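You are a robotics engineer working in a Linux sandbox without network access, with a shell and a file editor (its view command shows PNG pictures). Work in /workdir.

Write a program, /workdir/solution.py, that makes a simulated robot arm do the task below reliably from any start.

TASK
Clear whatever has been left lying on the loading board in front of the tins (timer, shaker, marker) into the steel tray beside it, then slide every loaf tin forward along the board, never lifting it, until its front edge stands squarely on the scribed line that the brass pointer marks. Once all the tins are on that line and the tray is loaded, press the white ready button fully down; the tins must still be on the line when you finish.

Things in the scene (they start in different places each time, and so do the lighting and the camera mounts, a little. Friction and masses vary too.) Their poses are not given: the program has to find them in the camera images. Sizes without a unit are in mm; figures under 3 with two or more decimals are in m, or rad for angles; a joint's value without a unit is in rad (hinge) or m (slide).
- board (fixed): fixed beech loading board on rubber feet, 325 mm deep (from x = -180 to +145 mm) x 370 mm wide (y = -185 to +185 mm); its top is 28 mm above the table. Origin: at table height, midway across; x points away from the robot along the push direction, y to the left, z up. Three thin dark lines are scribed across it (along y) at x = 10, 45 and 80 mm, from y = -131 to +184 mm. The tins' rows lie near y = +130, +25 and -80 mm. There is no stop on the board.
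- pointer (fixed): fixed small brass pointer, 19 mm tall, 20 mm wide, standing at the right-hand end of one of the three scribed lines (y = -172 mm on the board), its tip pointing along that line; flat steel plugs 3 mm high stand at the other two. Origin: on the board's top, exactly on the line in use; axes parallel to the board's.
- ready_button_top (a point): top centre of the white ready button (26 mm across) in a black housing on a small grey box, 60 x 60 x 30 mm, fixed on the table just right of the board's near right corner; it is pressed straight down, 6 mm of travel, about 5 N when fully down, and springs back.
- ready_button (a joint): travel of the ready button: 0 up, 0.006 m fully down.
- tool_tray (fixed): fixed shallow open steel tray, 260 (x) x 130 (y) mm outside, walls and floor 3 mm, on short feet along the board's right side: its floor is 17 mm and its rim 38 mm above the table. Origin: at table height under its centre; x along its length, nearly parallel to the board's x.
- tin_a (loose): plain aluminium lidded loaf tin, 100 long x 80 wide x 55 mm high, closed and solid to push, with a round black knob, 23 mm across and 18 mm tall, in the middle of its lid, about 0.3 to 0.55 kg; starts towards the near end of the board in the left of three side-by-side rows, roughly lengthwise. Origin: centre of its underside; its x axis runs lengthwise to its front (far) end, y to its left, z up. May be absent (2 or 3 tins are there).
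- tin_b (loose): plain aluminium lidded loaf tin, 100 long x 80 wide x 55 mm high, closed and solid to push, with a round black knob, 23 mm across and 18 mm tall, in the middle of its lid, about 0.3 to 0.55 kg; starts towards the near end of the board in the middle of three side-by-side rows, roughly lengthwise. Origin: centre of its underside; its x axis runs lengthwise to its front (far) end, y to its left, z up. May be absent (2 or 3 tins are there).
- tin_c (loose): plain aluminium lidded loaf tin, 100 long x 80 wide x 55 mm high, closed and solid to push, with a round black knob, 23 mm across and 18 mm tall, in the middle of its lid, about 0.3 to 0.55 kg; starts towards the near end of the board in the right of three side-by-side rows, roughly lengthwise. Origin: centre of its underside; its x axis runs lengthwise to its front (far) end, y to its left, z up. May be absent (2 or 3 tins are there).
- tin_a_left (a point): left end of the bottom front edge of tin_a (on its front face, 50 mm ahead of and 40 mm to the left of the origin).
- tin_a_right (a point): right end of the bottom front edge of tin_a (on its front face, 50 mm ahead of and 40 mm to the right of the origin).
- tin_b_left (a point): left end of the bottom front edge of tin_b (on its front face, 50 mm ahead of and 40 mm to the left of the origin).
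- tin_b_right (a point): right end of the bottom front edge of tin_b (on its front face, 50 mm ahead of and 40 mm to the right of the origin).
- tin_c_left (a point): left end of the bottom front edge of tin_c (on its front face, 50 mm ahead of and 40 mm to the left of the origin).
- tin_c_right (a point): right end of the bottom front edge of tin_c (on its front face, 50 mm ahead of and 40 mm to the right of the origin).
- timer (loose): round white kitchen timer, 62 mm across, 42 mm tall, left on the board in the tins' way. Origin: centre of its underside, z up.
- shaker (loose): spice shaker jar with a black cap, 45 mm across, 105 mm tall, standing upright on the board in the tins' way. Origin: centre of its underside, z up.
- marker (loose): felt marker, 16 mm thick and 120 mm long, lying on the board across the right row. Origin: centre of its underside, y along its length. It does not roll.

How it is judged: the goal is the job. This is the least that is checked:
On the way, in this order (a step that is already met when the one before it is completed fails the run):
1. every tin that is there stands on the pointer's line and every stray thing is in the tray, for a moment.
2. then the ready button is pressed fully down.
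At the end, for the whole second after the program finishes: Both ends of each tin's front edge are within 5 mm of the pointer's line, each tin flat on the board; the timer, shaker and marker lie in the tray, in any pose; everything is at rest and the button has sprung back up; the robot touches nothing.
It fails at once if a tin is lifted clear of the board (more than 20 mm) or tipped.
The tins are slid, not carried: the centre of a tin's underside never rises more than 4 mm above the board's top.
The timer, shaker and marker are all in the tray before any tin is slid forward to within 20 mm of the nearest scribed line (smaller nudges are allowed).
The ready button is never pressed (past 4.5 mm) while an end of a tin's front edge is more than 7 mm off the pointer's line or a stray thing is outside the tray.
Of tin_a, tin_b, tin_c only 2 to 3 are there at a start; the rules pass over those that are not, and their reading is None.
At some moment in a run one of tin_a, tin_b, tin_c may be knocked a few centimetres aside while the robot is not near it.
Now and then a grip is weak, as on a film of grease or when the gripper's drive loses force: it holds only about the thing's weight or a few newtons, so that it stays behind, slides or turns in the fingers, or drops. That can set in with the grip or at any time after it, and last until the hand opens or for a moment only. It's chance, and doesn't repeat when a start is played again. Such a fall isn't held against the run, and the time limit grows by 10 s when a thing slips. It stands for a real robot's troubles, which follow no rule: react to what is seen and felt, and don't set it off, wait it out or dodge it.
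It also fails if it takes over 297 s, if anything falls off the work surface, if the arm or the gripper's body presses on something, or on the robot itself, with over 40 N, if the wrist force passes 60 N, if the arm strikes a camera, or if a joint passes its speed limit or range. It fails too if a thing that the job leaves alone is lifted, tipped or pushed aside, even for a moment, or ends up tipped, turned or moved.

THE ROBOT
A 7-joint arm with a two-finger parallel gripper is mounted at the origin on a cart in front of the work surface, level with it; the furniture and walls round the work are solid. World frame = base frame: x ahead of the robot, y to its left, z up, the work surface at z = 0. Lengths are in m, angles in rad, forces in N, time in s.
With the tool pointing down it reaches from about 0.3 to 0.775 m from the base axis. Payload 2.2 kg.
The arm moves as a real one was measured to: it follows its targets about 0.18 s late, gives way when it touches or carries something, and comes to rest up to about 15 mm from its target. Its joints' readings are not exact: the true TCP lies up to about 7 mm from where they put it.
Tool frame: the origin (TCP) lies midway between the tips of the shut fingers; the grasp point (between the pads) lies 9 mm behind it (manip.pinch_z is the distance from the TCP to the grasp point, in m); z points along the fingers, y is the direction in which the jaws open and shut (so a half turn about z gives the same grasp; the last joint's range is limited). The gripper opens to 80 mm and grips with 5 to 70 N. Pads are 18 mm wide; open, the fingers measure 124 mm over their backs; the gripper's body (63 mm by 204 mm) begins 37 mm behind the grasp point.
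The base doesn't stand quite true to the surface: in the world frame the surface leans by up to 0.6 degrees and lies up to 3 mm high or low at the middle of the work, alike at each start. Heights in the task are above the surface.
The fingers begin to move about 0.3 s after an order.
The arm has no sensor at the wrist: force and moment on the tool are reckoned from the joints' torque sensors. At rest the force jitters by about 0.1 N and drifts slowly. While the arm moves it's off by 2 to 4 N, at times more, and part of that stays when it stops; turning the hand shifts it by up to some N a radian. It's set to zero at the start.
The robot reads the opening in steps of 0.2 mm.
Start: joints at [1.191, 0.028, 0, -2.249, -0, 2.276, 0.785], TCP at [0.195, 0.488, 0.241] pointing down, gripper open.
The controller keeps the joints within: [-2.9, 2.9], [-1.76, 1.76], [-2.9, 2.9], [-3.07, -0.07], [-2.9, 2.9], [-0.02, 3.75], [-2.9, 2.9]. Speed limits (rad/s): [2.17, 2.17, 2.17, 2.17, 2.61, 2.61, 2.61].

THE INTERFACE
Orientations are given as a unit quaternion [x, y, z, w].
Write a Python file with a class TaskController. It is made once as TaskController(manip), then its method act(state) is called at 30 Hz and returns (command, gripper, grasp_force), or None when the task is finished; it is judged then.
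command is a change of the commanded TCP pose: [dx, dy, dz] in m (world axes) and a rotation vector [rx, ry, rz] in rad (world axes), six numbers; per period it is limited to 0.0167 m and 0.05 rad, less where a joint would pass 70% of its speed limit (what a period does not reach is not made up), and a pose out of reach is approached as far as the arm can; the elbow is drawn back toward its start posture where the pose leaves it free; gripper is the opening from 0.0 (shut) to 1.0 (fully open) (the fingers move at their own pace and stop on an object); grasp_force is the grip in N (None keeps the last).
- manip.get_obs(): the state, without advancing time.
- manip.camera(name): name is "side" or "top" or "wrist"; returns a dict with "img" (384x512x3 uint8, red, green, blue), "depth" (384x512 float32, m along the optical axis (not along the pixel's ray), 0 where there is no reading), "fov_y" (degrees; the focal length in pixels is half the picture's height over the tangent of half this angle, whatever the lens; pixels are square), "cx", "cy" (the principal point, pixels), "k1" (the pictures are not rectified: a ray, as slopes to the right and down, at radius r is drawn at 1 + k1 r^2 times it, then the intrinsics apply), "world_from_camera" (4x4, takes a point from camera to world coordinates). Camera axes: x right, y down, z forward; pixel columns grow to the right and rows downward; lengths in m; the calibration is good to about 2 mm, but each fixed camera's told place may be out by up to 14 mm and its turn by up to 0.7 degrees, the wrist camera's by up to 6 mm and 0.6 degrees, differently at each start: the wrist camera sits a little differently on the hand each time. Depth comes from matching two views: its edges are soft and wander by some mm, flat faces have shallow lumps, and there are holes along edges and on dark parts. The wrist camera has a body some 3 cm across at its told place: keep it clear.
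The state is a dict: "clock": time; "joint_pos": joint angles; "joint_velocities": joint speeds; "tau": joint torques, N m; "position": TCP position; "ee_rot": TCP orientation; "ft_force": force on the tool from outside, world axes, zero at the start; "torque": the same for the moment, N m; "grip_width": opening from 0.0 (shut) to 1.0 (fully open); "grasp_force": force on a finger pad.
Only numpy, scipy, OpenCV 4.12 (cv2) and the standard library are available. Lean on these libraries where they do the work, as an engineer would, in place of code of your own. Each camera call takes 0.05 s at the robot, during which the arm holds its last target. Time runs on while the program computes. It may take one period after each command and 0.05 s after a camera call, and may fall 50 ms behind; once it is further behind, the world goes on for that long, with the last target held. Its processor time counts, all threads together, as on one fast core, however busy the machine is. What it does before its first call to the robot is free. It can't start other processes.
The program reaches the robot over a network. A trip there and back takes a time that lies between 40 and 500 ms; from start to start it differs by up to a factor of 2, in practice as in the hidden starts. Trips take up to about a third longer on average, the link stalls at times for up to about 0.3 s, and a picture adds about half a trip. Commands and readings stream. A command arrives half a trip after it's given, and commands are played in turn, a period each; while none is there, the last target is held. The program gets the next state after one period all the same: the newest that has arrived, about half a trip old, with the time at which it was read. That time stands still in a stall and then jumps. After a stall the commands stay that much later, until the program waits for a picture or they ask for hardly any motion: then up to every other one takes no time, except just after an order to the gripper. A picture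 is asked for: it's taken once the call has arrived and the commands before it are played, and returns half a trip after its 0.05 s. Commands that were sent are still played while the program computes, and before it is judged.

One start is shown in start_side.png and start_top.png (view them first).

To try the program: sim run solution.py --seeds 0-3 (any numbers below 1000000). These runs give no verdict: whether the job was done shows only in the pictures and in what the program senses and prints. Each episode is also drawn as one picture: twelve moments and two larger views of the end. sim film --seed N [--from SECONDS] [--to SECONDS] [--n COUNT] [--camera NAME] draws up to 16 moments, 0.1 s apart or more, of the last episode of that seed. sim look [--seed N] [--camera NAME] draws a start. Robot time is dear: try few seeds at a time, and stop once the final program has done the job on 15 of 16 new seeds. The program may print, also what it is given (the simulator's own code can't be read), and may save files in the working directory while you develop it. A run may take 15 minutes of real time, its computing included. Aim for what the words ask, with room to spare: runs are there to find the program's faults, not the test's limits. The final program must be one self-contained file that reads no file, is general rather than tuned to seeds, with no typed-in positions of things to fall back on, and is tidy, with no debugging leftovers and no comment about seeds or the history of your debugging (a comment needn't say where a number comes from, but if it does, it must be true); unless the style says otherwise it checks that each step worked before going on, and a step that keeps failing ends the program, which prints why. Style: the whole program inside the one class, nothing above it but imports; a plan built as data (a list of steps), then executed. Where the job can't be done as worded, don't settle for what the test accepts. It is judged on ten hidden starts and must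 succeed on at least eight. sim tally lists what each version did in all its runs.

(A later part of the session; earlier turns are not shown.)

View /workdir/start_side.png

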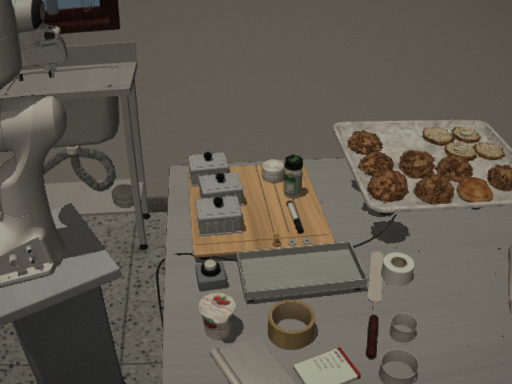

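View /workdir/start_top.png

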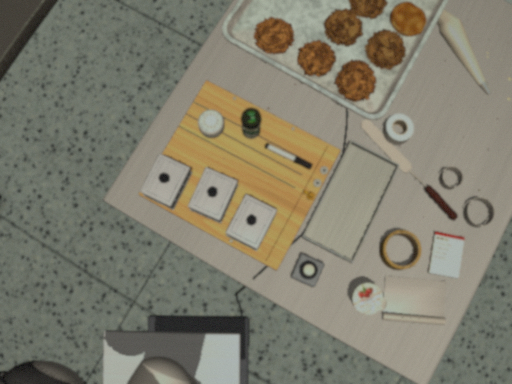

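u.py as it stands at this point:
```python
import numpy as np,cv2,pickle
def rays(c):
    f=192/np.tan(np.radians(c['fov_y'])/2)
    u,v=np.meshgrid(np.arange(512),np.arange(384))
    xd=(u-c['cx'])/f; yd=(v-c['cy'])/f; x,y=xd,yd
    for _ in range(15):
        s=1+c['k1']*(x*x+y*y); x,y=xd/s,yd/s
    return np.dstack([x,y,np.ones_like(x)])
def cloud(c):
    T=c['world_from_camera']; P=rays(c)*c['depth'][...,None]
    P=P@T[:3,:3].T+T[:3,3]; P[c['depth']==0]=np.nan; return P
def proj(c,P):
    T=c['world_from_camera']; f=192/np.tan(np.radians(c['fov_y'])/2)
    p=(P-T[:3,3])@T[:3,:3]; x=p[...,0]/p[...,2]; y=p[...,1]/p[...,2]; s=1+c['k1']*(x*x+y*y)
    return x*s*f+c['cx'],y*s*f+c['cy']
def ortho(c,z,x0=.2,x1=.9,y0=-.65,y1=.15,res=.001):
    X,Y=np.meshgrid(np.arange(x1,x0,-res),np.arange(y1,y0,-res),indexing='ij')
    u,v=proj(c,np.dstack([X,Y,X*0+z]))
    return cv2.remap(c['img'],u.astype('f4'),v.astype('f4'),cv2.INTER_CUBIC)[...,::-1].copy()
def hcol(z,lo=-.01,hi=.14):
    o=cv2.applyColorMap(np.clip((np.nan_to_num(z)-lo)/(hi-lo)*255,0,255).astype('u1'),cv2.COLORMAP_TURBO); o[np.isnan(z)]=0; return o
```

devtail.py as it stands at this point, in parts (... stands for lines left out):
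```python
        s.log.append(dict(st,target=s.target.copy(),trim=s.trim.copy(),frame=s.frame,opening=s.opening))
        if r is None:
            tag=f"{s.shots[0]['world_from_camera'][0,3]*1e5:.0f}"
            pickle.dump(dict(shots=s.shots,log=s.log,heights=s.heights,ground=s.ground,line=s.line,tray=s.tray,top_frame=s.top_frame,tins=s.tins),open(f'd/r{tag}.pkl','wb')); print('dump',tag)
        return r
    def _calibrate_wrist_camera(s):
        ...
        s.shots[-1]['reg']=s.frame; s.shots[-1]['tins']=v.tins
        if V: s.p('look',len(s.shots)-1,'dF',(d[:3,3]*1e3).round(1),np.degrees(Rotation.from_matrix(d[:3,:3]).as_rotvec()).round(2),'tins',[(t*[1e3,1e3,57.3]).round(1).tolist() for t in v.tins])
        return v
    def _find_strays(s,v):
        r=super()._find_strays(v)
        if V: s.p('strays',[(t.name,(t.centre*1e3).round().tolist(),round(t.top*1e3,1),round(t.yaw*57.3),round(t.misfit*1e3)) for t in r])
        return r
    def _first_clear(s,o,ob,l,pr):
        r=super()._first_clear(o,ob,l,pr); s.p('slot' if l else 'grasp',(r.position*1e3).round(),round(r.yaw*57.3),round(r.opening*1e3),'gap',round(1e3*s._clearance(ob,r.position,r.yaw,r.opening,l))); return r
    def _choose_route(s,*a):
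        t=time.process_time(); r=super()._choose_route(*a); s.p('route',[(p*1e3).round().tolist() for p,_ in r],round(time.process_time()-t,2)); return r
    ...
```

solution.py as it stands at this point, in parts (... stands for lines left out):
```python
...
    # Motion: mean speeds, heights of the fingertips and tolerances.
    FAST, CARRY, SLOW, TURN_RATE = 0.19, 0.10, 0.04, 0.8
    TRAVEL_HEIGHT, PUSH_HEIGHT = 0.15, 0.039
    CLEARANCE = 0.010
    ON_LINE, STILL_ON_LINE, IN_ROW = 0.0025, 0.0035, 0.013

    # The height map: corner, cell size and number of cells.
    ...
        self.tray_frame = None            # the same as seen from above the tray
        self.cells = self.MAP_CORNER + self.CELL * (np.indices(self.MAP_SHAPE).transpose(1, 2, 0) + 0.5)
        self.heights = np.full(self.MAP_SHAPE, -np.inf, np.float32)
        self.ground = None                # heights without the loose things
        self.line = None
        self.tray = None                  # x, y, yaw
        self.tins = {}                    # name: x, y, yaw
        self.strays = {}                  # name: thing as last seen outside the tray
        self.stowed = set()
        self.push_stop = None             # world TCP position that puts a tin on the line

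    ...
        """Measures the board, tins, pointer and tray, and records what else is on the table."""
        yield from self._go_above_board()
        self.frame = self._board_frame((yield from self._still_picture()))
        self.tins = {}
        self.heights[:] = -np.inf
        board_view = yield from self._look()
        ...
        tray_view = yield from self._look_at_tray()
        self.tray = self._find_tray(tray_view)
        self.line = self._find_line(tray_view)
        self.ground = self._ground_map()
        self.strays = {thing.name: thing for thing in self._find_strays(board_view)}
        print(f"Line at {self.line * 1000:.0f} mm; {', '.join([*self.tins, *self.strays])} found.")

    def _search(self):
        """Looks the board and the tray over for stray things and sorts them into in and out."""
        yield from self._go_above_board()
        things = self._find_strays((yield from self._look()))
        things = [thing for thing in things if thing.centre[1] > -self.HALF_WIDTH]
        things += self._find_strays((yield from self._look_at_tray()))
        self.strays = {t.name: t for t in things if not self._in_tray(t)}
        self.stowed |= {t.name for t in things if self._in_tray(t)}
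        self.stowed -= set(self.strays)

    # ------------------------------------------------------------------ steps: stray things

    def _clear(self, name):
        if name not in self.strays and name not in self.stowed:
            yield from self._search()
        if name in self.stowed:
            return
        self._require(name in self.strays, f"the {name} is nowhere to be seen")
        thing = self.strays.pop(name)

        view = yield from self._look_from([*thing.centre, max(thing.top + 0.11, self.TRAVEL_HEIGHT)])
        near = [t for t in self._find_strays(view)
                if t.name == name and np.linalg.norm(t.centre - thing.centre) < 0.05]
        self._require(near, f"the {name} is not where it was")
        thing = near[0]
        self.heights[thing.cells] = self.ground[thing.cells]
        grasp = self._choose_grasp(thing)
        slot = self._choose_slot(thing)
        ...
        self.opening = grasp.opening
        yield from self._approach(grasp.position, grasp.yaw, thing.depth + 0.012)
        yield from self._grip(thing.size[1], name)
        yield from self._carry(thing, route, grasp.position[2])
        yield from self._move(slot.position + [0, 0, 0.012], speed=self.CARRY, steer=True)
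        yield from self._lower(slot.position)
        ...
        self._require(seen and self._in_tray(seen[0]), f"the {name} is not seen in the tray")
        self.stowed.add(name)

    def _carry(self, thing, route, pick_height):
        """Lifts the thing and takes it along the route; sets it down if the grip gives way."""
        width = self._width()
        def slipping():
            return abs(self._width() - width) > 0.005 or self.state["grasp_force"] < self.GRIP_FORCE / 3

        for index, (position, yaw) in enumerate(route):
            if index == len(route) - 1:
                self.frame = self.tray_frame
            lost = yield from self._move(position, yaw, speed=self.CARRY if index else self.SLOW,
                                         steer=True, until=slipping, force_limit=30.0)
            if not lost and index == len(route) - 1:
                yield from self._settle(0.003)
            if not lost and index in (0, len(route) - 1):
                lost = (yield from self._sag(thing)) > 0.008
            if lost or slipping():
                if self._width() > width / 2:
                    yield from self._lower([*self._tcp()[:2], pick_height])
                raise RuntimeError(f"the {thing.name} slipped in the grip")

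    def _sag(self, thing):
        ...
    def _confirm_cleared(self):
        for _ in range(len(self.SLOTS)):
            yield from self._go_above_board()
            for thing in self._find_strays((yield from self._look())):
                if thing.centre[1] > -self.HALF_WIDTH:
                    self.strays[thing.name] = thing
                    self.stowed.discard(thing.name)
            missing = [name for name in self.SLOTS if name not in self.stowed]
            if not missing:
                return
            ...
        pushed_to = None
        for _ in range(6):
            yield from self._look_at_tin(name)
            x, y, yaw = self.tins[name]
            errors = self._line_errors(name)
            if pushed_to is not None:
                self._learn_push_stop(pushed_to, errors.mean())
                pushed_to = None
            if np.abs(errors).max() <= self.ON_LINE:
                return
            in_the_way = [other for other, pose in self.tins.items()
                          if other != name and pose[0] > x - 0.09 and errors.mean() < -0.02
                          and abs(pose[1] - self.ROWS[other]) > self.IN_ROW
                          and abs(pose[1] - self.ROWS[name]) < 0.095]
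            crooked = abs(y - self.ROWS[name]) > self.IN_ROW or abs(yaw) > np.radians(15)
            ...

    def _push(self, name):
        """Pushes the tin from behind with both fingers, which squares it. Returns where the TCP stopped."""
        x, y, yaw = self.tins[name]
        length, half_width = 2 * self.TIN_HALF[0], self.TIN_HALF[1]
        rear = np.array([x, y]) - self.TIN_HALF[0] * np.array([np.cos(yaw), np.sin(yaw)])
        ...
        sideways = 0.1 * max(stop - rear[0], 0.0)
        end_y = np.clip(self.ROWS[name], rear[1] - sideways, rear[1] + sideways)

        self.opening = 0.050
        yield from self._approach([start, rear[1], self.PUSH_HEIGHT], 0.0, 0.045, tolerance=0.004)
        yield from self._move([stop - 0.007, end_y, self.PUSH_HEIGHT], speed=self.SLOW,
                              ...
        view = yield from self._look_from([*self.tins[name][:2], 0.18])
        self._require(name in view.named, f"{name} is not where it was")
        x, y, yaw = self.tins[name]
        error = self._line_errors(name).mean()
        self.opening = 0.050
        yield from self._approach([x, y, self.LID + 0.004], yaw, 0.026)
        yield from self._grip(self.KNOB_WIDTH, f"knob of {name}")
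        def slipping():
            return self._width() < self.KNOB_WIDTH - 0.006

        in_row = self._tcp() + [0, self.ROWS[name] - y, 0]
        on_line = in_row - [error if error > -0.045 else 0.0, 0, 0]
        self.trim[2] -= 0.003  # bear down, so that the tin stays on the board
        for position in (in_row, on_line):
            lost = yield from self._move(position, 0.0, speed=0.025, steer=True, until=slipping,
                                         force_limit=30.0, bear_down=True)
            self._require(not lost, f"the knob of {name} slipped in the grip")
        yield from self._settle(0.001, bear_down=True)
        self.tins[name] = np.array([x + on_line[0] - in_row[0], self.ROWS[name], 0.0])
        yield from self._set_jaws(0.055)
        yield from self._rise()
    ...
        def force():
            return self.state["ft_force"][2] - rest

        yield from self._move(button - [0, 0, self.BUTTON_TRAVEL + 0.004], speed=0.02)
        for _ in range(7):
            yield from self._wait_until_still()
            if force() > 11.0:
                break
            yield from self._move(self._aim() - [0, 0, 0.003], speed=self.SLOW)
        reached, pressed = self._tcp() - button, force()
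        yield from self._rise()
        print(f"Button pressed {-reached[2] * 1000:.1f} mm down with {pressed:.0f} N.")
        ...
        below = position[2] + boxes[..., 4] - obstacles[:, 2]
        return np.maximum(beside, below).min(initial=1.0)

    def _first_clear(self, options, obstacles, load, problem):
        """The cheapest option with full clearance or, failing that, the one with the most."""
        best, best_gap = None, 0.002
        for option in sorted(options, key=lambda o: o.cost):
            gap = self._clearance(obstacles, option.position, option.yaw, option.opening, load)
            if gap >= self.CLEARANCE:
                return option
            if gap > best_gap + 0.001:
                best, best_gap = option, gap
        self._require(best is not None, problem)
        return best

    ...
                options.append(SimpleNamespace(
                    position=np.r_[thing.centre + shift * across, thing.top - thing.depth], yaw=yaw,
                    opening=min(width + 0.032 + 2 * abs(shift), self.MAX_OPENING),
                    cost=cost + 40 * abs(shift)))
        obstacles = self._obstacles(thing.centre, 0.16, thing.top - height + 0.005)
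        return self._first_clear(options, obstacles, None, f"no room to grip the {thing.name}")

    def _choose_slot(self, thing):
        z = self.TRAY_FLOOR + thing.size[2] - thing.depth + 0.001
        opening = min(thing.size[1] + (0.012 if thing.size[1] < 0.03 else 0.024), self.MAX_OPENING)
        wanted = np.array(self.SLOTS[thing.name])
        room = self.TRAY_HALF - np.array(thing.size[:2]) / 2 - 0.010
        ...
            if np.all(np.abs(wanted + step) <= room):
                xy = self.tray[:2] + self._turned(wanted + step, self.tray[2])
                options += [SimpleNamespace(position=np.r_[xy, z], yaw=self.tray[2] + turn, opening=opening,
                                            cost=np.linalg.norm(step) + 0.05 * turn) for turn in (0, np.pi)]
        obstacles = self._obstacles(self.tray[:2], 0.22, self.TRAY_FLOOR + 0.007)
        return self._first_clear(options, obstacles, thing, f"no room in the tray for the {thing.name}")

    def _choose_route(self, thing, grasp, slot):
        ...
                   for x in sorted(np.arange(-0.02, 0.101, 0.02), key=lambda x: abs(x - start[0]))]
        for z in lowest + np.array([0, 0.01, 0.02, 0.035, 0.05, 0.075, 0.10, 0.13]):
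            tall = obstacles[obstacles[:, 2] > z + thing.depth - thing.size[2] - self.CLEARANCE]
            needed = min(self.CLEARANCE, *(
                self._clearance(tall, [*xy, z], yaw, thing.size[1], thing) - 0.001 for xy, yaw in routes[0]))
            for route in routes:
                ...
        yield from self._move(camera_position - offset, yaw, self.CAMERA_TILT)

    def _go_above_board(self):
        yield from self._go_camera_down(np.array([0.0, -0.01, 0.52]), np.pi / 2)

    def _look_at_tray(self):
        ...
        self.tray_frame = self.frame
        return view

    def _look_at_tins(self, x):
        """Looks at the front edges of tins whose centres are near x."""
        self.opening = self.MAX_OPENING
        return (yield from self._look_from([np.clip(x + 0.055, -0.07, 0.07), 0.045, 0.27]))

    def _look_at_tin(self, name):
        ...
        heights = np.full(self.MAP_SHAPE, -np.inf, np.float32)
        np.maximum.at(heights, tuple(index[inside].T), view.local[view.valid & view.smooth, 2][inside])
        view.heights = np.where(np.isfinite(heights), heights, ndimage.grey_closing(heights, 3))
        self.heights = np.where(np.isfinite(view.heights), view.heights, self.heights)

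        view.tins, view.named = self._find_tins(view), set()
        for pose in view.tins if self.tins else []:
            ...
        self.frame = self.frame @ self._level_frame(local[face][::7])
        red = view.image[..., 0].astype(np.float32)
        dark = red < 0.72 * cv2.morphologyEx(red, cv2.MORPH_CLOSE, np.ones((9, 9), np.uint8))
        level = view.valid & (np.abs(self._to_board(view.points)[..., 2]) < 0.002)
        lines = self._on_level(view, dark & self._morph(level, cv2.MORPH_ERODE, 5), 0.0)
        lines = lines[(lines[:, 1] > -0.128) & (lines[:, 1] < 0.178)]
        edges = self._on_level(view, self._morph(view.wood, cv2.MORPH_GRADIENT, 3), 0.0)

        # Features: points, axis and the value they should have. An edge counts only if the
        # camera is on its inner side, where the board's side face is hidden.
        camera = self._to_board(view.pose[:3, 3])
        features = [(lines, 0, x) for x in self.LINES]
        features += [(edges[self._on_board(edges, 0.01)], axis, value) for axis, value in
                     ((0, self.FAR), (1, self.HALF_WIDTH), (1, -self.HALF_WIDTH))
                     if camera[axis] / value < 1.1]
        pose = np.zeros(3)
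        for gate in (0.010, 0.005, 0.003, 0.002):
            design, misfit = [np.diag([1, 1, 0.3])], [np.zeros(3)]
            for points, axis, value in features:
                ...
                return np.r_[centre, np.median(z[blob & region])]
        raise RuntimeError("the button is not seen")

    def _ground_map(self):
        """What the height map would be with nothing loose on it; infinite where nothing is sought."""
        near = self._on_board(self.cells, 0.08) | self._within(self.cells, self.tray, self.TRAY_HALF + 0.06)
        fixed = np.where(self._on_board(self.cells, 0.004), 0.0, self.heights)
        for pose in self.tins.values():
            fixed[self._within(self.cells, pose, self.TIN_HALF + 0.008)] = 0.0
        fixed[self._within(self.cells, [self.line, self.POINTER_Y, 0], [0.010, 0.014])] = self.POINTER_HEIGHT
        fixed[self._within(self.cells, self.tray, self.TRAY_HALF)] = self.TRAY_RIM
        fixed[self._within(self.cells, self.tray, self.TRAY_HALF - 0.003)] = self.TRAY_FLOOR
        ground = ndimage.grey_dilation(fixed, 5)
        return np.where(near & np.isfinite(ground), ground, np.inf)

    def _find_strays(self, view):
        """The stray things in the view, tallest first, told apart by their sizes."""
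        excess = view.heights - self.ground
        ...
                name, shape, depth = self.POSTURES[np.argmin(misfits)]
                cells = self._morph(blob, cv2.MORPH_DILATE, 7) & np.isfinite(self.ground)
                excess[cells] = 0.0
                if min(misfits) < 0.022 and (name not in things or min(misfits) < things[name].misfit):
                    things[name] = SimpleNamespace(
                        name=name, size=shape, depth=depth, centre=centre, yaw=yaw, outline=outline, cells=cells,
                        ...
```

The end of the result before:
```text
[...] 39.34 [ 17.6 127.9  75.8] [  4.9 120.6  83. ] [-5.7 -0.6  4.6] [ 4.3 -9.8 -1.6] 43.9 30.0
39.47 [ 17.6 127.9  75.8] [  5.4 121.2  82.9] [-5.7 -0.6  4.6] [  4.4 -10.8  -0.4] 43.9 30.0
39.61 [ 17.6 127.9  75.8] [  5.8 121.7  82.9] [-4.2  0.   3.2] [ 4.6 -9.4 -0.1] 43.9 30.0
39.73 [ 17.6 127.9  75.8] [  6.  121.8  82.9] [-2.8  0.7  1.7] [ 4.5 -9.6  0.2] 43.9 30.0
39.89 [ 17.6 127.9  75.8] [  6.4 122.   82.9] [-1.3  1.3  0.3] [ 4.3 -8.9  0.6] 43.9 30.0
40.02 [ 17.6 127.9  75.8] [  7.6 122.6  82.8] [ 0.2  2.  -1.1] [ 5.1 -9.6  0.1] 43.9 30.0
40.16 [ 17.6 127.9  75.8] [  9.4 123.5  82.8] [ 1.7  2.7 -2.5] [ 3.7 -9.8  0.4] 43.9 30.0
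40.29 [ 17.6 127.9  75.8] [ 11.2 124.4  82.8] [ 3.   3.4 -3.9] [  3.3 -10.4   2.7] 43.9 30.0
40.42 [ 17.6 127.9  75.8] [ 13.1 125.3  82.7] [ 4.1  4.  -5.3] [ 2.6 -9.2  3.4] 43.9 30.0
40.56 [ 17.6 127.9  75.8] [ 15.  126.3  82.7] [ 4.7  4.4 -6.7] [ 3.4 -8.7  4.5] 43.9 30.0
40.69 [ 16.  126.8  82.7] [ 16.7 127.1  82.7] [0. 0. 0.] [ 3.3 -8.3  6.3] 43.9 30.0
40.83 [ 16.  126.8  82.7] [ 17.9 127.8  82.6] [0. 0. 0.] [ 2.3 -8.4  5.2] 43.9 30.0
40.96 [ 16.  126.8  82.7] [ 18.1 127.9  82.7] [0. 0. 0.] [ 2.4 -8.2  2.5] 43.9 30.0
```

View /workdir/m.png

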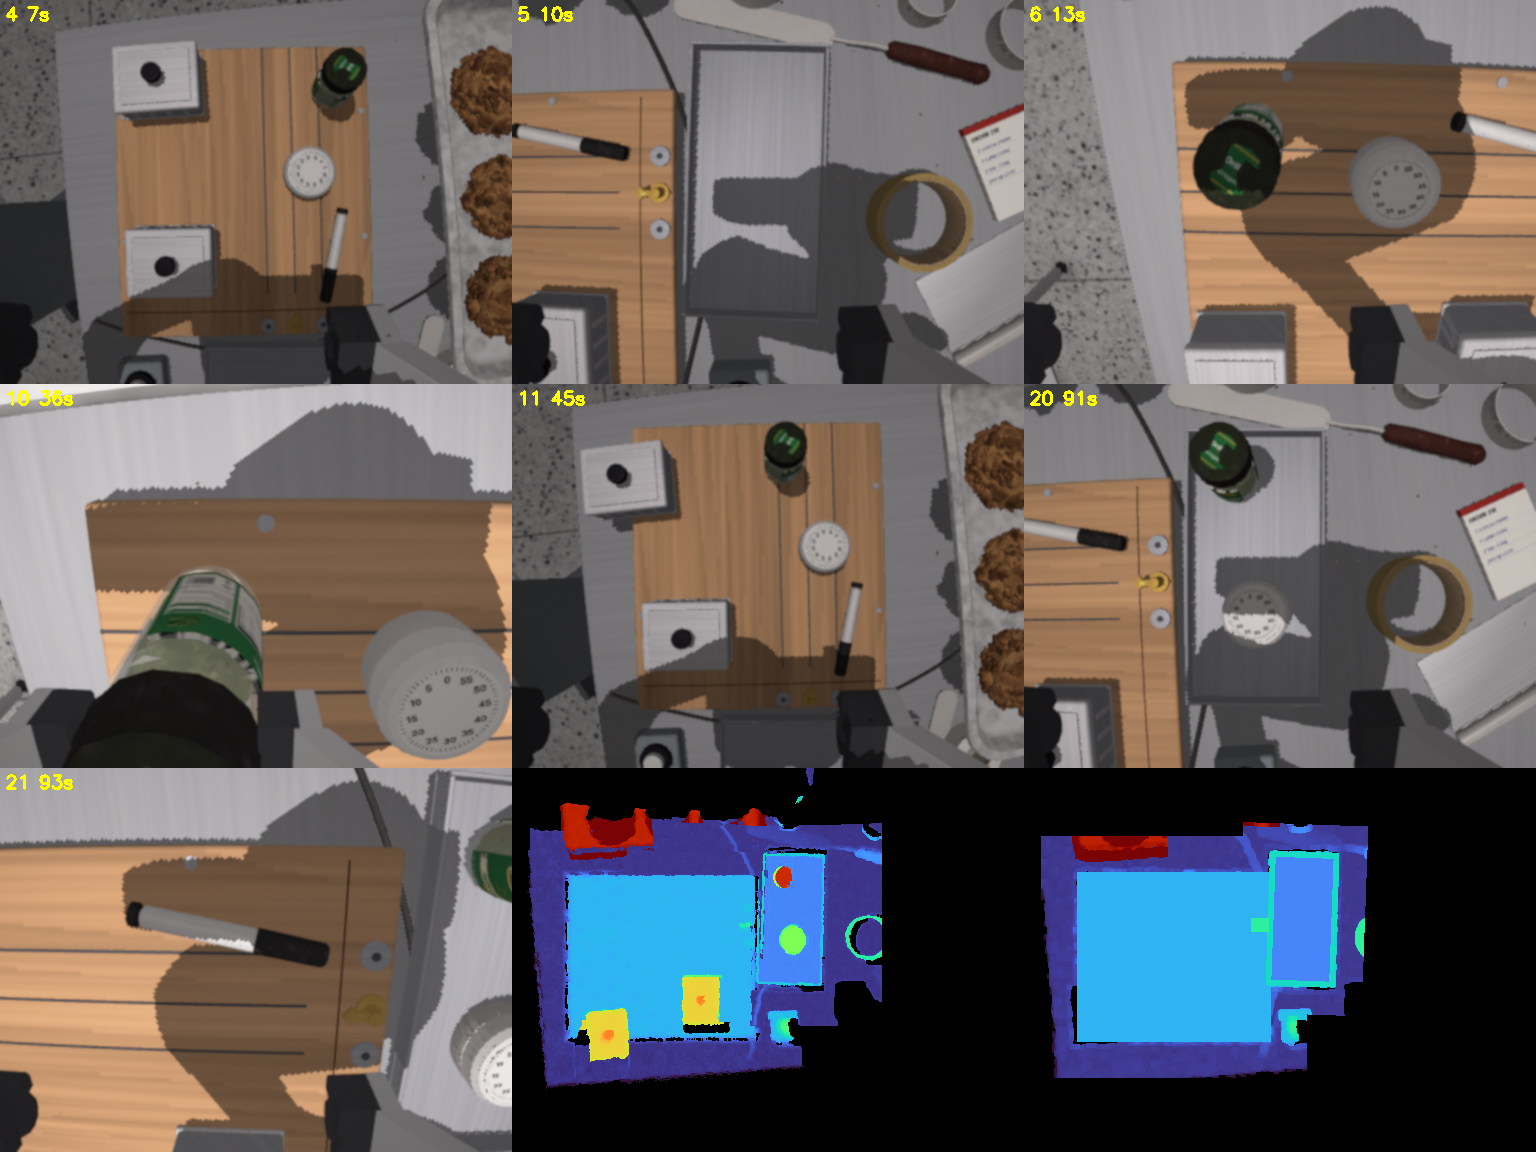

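```bash
cd /workdir; cat > ed.py <<'E'
def edit(pairs,f='solution.py'):
    s=open(f).read()
    for a,b in pairs:
        assert s.count(a)==1,(s.count(a),a)
        s=s.replace(a,b)
    open(f,'w').write(s)
E
cat > e1.py <<'E'
from ed import edit
edit([
("    CLEARANCE = 0.010\n","    CLEARANCE = 0.014\n"),
("""        self.ground = None                # heights without the loose things
""","""        self.fixtures = self.heights      # heights of what stands round the board and the tray
        self.ground = None                # heights without the loose things
"""),
("""        self.tins = {}
        self.heights[:] = -np.inf
        board_view""","""        self.tins = {}
        board_view"""),
("""        self.ground = self._ground_map()
        self.strays = {thing.name: thing for thing in self._find_strays(board_view)}
""","""        self._map_surroundings(np.maximum(board_view.heights, tray_view.heights))
        self.strays = {t.name: t.centre for t in self._find_strays(board_view, left_of=-self.HALF_WIDTH)}
"""),
("""        self.strays = {}                  # name: thing as last seen outside the tray
""","""        self.strays = {}                  # name: where it was last seen outside the tray
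"""),
("""        things = self._find_strays((yield from self._look()))
        things = [thing for thing in things if thing.centre[1] > -self.HALF_WIDTH]
        things += self._find_strays((yield from self._look_at_tray()))
        self.strays = {t.name: t for t in things if not self._in_tray(t)}
""","""        things = self._find_strays((yield from self._look()), left_of=-self.HALF_WIDTH)
        things = self._find_strays((yield from self._look_at_tray())) + things
        self.strays = {t.name: t.centre for t in things if not self._in_tray(t)}
"""),
("""        if name not in self.strays and name not in self.stowed:
            yield from self._search()
        if name in self.stowed:
            return
        self._require(name in self.strays, f"the {name} is nowhere to be seen")
        thing = self.strays.pop(name)

        view = yield from self._look_from([*thing.centre, max(thing.top + 0.11, self.TRAVEL_HEIGHT)])
        near = [t for t in self._find_strays(view)
                if t.name == name and np.linalg.norm(t.centre - thing.centre) < 0.05]
        self._require(near, f"the {name} is not where it was")
        thing = near[0]
        self.heights""","""        thing = yield from self._look_at_stray(name)
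        if thing is None and name not in self.stowed:
            yield from self._search()
            thing = yield from self._look_at_stray(name)
        if name in self.stowed:
            return
        self._require(thing is not None, f"the {name} is nowhere to be seen")

        self.heights"""),
("""        for index, (position, yaw) in enumerate(route):
            if index == len(route) - 1:
                self.frame = self.tray_frame
            lost = yield from self._move(position, yaw, speed=self.CARRY if index else self.SLOW,
                                         steer=True, until=slipping, force_limit=30.0)
            if not lost and index == len(route) - 1:
                yield from self._settle(0.003)
            if not lost and index in (0, len(route) - 1):
                lost = (yield from self._sag(thing)) > 0.008
            if lost or slipping():
                if self._width() > width / 2:
                    yield from self._lower([*self._tcp()[:2], pick_height])
                raise""","""        self.trim[2] = 0.005  # friction and the load both hold the hand down now
        for index, (position, yaw) in enumerate(route):
            if position[1] < -self.HALF_WIDTH:
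                self.frame = self.tray_frame
            lost = yield from self._move(position, yaw, speed=self.CARRY if index else self.SLOW,
                                         steer=True, until=slipping, force_limit=30.0)
            if not lost and index in (0, len(route) - 1):
                yield from self._settle(0.003 if index else 0.006, until=slipping)
                lost = (yield from self._sag(thing)) > 0.008
            if lost or slipping():
                yield from self._wait_until_still()
                spot = self._aim()[:2]
                if self._width() > width / 2:
                    yield from self._lower([*spot, self._support(spot, thing) + thing.size[2] - thing.depth])
                self.strays[thing.name] = spot
                raise"""),
("""    def _carry(self, thing, route, pick_height):""","""    def _carry(self, thing, route):"""),
("self._carry(thing, route, grasp.position[2])","self._carry(thing, route)"),
("""            for thing in self._find_strays((yield from self._look())):
                if thing.centre[1] > -self.HALF_WIDTH:
                    self.strays[thing.name] = thing
                    self.stowed.discard(thing.name)
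""","""            for thing in self._find_strays((yield from self._look()), left_of=-self.HALF_WIDTH):
                self.strays[thing.name] = thing.centre
                self.stowed.discard(thing.name)
"""),
("""            in_the_way = [other for other, pose in self.tins.items()
                          if other != name and pose[0] > x - 0.09 and errors.mean() < -0.02
                          and abs(pose[1] - self.ROWS[other]) > self.IN_ROW
""","""            in_the_way = [other for other, pose in self.tins.items()
                          if other != name and abs(pose[1] - self.ROWS[other]) > self.IN_ROW
"""),
("""            x, y, yaw = self.tins[name]
            errors""","""            _, y, yaw = self.tins[name]
            errors"""),
("""        in_row = self._tcp() + [0, self.ROWS[name] - y, 0]
        on_line = in_row - [error if error > -0.045 else 0.0, 0, 0]
        self.trim[2] -= 0.003  # bear down, so that the tin stays on the board
        for position in (in_row, on_line):
            lost = yield from self._move(position, 0.0, speed=0.025, steer=True, until=slipping,
                                         force_limit=30.0, bear_down=True)
""","""        goal_x = self.line - self.TIN_HALF[0]
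        if x < goal_x - 0.045:
            goal_x = max(x, self.NEAR + self.TIN_HALF[0])
        offset = self._tcp() - [x, y, 0]
        self.trim[2] -= 0.004  # bear down, so that the tin stays on the board
        for centre in ([(x + goal_x) / 2, self.ROWS[name], 0], [goal_x, self.ROWS[name], 0]):
            lost = yield from self._move(offset + centre, 0.0, speed=0.025, steer=True, until=slipping,
                                         force_limit=30.0, bear_down=True)
"""),
("""        error = self._line_errors(name).mean()
        self.opening = 0.050""","""        self.opening = 0.050"""),
("np.array([x + on_line[0] - in_row[0], self.ROWS[name], 0.0])","np.array([goal_x, self.ROWS[name], 0.0])"),
("""        yield from self._move(button - [0, 0, self.BUTTON_TRAVEL + 0.004], speed=0.02)
        for _ in range(7):
            yield from self._wait_until_still()
            if force() > 11.0:
                break
            yield from self._move(self._aim() - [0, 0, 0.003], speed=self.SLOW)
""","""        yield from self._move(button - [0, 0, self.BUTTON_TRAVEL + 0.010], speed=0.025)
        for _ in range(6):
            yield from self._wait_until_still()
            if force() > 11.0:
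                break
            yield from self._move(self._aim() - [0, 0, 0.004], speed=self.SLOW)
"""),
('''    def _first_clear(self, options, obstacles, load, problem):
        """The cheapest option with full clearance or, failing that, the one with the most."""
        best, best_gap = None, 0.002
        for option in sorted(options, key=lambda o: o.cost):
            gap = self._clearance(obstacles, option.position, option.yaw, option.opening, load)
            if gap >= self.CLEARANCE:
                return option
            if gap > best_gap + 0.001:
                best, best_gap = option, gap
''','''    def _support(self, spot, thing):
        """Height of what a thing set down at the spot would rest on."""
        under = self._obstacles(spot, thing.size[0] / 2, -self.BOARD_HEIGHT - 0.005)
        return np.percentile(under[:, 2], 95) if len(under) else 0.0

    def _best(self, options, obstacles, load, problem):
        """The option whose clearance, less its cost, is greatest."""
        best, best_score = None, -np.inf
        for option in sorted(options, key=lambda o: o.cost):
            if self.CLEARANCE - option.cost <= best_score:
                break
            gap = self._clearance(obstacles, option.position, option.yaw, option.opening, load)
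            score = min(gap, self.CLEARANCE) - option.cost
            if gap > 0.002 and score > best_score:
                best, best_score = option, score
'''),
("cost=cost + 40 * abs(shift)))","cost=0.002 * cost + 0.1 * abs(shift)))"),
("return self._first_clear(options, obstacles, None","return self._best(options, obstacles, None"),
("return self._first_clear(options, obstacles, thing","return self._best(options, obstacles, thing"),
("opening = min(thing.size[1] + (0.012 if thing.size[1] < 0.03 else 0.024), self.MAX_OPENING)","opening = thing.size[1] + (0.028 if thing.size[2] > 0.08 else 0.012)"),
("cost=np.linalg.norm(step) + 0.05 * turn) for turn in (0, np.pi)]","cost=0.15 * np.linalg.norm(step) + 0.002 * turn)\n                            for turn in (0, np.pi)]"),
("needed = min(self.CLEARANCE, *(","needed = min(0.012, *("),
("""    def _look_at_tins(self, x):""","""    def _look_at_stray(self, name):
        \"\"\"A close look at where the thing was last seen. Returns the thing if it is there.\"\"\"
        if name not in self.strays:
            return None
        spot = self.strays.pop(name)
        tallest = max(size[2] for other, size, _ in self.POSTURES if other == name)
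        view = yield from self._look_from([*spot, max(tallest + 0.10, self.TRAVEL_HEIGHT)])
        return next((thing for thing in self._find_strays(view) if thing.name == name and thing.misfit < 0.016
                     and np.linalg.norm(thing.centre - spot) < 0.05 and not self._in_tray(thing)), None)

    def _look_at_tins(self, x):"""),
("np.clip(x + 0.055, -0.07, 0.07)","np.clip(x + 0.055, -0.08, 0.07)"),
("np.array([0.0, -0.01, 0.52])","np.array([0.0, 0.0, 0.52])"),
("""        self.heights = np.where(np.isfinite(view.heights), view.heights, self.heights)
""","""        self.heights = np.maximum(np.where(np.isfinite(view.heights), view.heights, self.heights), self.fixtures)
"""),
("""        edges = self._on_level(view, self._morph(view.wood, cv2.MORPH_GRADIENT, 3), 0.0)

        # Features: points, axis and the value they should have. An edge counts only if the
        # camera is on its inner side, where the board's side face is hidden.
        camera = self._to_board(view.pose[:3, 3])
        features = [(lines, 0, x) for x in self.LINES]
        features += [(edges[self._on_board(edges, 0.01)], axis, value) for axis, value in
                     ((0, self.FAR), (1, self.HALF_WIDTH), (1, -self.HALF_WIDTH))
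                     if camera[axis] / value < 1.1]
""","""
        # Features: points, an axis and the value they should have on it. From beyond an edge the
        # board's side face shows too, and has to be cut off by its height.
        camera = self._to_board(view.pose[:3, 3])
        features = [(lines, 0, x) for x in self.LINES]
        for axis, value in ((0, self.FAR), (1, self.HALF_WIDTH), (1, -self.HALF_WIDTH)):
            top = view.wood & (z > -0.003) if camera[axis] / value > 1.1 else view.wood
            edge = self._on_level(view, self._morph(top, cv2.MORPH_GRADIENT, 3), 0.0)
            features.append((edge[self._on_board(edge, 0.012)], axis, value))
"""),
("""        level = view.valid & (np.abs(self._to_board(view.points)[..., 2]) < 0.002)
""","""        z = self._to_board(view.points)[..., 2]
        level = view.valid & (np.abs(z) < 0.002)
"""),
("for gate in (0.010, 0.005, 0.003, 0.002):","for gate in (0.013, 0.008, 0.004, 0.003, 0.002):"),
('''    def _ground_map(self):
        """What the height map would be with nothing loose on it; infinite where nothing is sought."""
        near = self._on_board(self.cells, 0.08) | self._within(self.cells, self.tray, self.TRAY_HALF + 0.06)
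        fixed = np.where(self._on_board(self.cells, 0.004), 0.0, self.heights)
        for pose in self.tins.values():
            fixed[self._within(self.cells, pose, self.TIN_HALF + 0.008)] = 0.0
        fixed[self._within(self.cells, [self.line, self.POINTER_Y, 0], [0.010, 0.014])] = self.POINTER_HEIGHT
        fixed[self._within(self.cells, self.tray, self.TRAY_HALF)] = self.TRAY_RIM
        fixed[self._within(self.cells, self.tray, self.TRAY_HALF - 0.003)] = self.TRAY_FLOOR
        ground = ndimage.grey_dilation(fixed, 5)
        return np.where(near & np.isfinite(ground), ground, np.inf)

    def _find_strays(self, view):''','''    def _map_surroundings(self, heights):
        """Maps all that is not loose. The ground is infinite where no stray thing is sought."""
        near = self._on_board(self.cells, 0.08) | self._within(self.cells, self.tray, self.TRAY_HALF + 0.06)
        fixed = np.where(self._on_board(self.cells, 0.004), 0.0, heights)
        for pose in self.tins.values():
            fixed[self._within(self.cells, pose, self.TIN_HALF + 0.008)] = 0.0
        fixed[self._within(self.cells, [self.line, self.POINTER_Y, 0], [0.010, 0.014])] = self.POINTER_HEIGHT
        fixed[self._within(self.cells, self.tray, self.TRAY_HALF)] = self.TRAY_RIM
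        fixed[self._within(self.cells, self.tray, self.TRAY_HALF - 0.003)] = self.TRAY_FLOOR
        ground = ndimage.grey_dilation(fixed, 5)
        self.fixtures, self.heights = fixed, np.maximum(self.heights, fixed)
        self.ground = np.where(near & np.isfinite(ground), ground, np.inf)

    def _find_strays(self, view, left_of=-np.inf):'''),
("""                if min(misfits) < 0.022 and (name not in things or min(misfits) < things[name].misfit):""",
"""                if centre[1] > left_of and min(misfits) < (things[name].misfit if name in things else 0.025):"""),
])
edit([("def _find_strays(s,v):\n        r=super()._find_strays(v)","def _find_strays(s,v,**k):\n        r=super()._find_strays(v,**k)"),("round(t.top*1e3,1)","round(float(t.top)*1e3,1)"),
("def _first_clear","def _best"),("super()._first_clear","super()._best")],'devtail.py')
E
python3 e1.py
cat > off.py <<'E'
from u import *
import sys,importlib,solution
from solution import TaskController as T
class M: 
    def camera(s,n): return s.shot
def load(tag):
    d=pickle.load(open(f'd/r{tag}.pkl','rb')); m=M(); c=T(m); c._wait=lambda t: iter(())
    c.camera_shift=d['shots'][-1]['shift']
    def look(k):
        m.shot=d['shots'][k]; c.frame=m.shot['frame']; g=c._look()
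        try: next(g)
        except StopIteration as e: return e.value
    return d,c,look
def init(d,c,look):
    b=look(4); c.tins=dict(zip(c._name_tins(b.tins),b.tins)); t=look(5); c.tray=c._find_tray(t); c.line=c._find_line(t)
    c._map_surroundings(np.maximum(b.heights,t.heights)); return b,t
def hm(z):
    z=z[::-1,::-1].astype(float); z[~np.isfinite(z)]=np.nan; return cv2.resize(hcol(z,-.035,.11),None,fx=1.7,fy=1.7,interpolation=0)
E
python3 -c "
from off import *
d,c,look=load(26900); b,t=init(d,c,look); print(c.tray)
ims=[hm(b.heights),hm(t.heights),hm(c.ground)]
for k in (7,21,20):
    v=look(k); ims.append(hm(v.heights)); print([(x.name,x.centre,x.misfit) for x in c._find_strays(v)])
cv2.imwrite('m.png',np.vstack([np.hstack(ims[:3]),np.hstack(ims[3:])]))
"
```

View /workdir/m.png

```text
[ 0.05636659 -0.26439053 -0.03156831]
[('shaker', array([0.08850001, 0.12850001]), np.float64(0.018045234291190055)), ('timer', array([0.0635, 0.0225]), np.float64(0.0065751156629169465)), ('marker', array([ 0.09658824, -0.08064706]), np.float64(0.004575938568493509))]
[('timer', array([ 0.01380001, -0.2484    ]), np.float64(0.02156285532960283)), ('marker', array([ 0.09470187, -0.08274603]), np.float64(0.0023697584114164803))]
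[('shaker', array([ 0.14100003, -0.24800001]), np.float64(0.004916923754778326)), ('timer', array([ 0.015     , -0.26599997]), np.float64(0.004961844911823514)), ('marker', array([ 0.09246222, -0.09024959]), np.float64(0.007032688879508777))]
```

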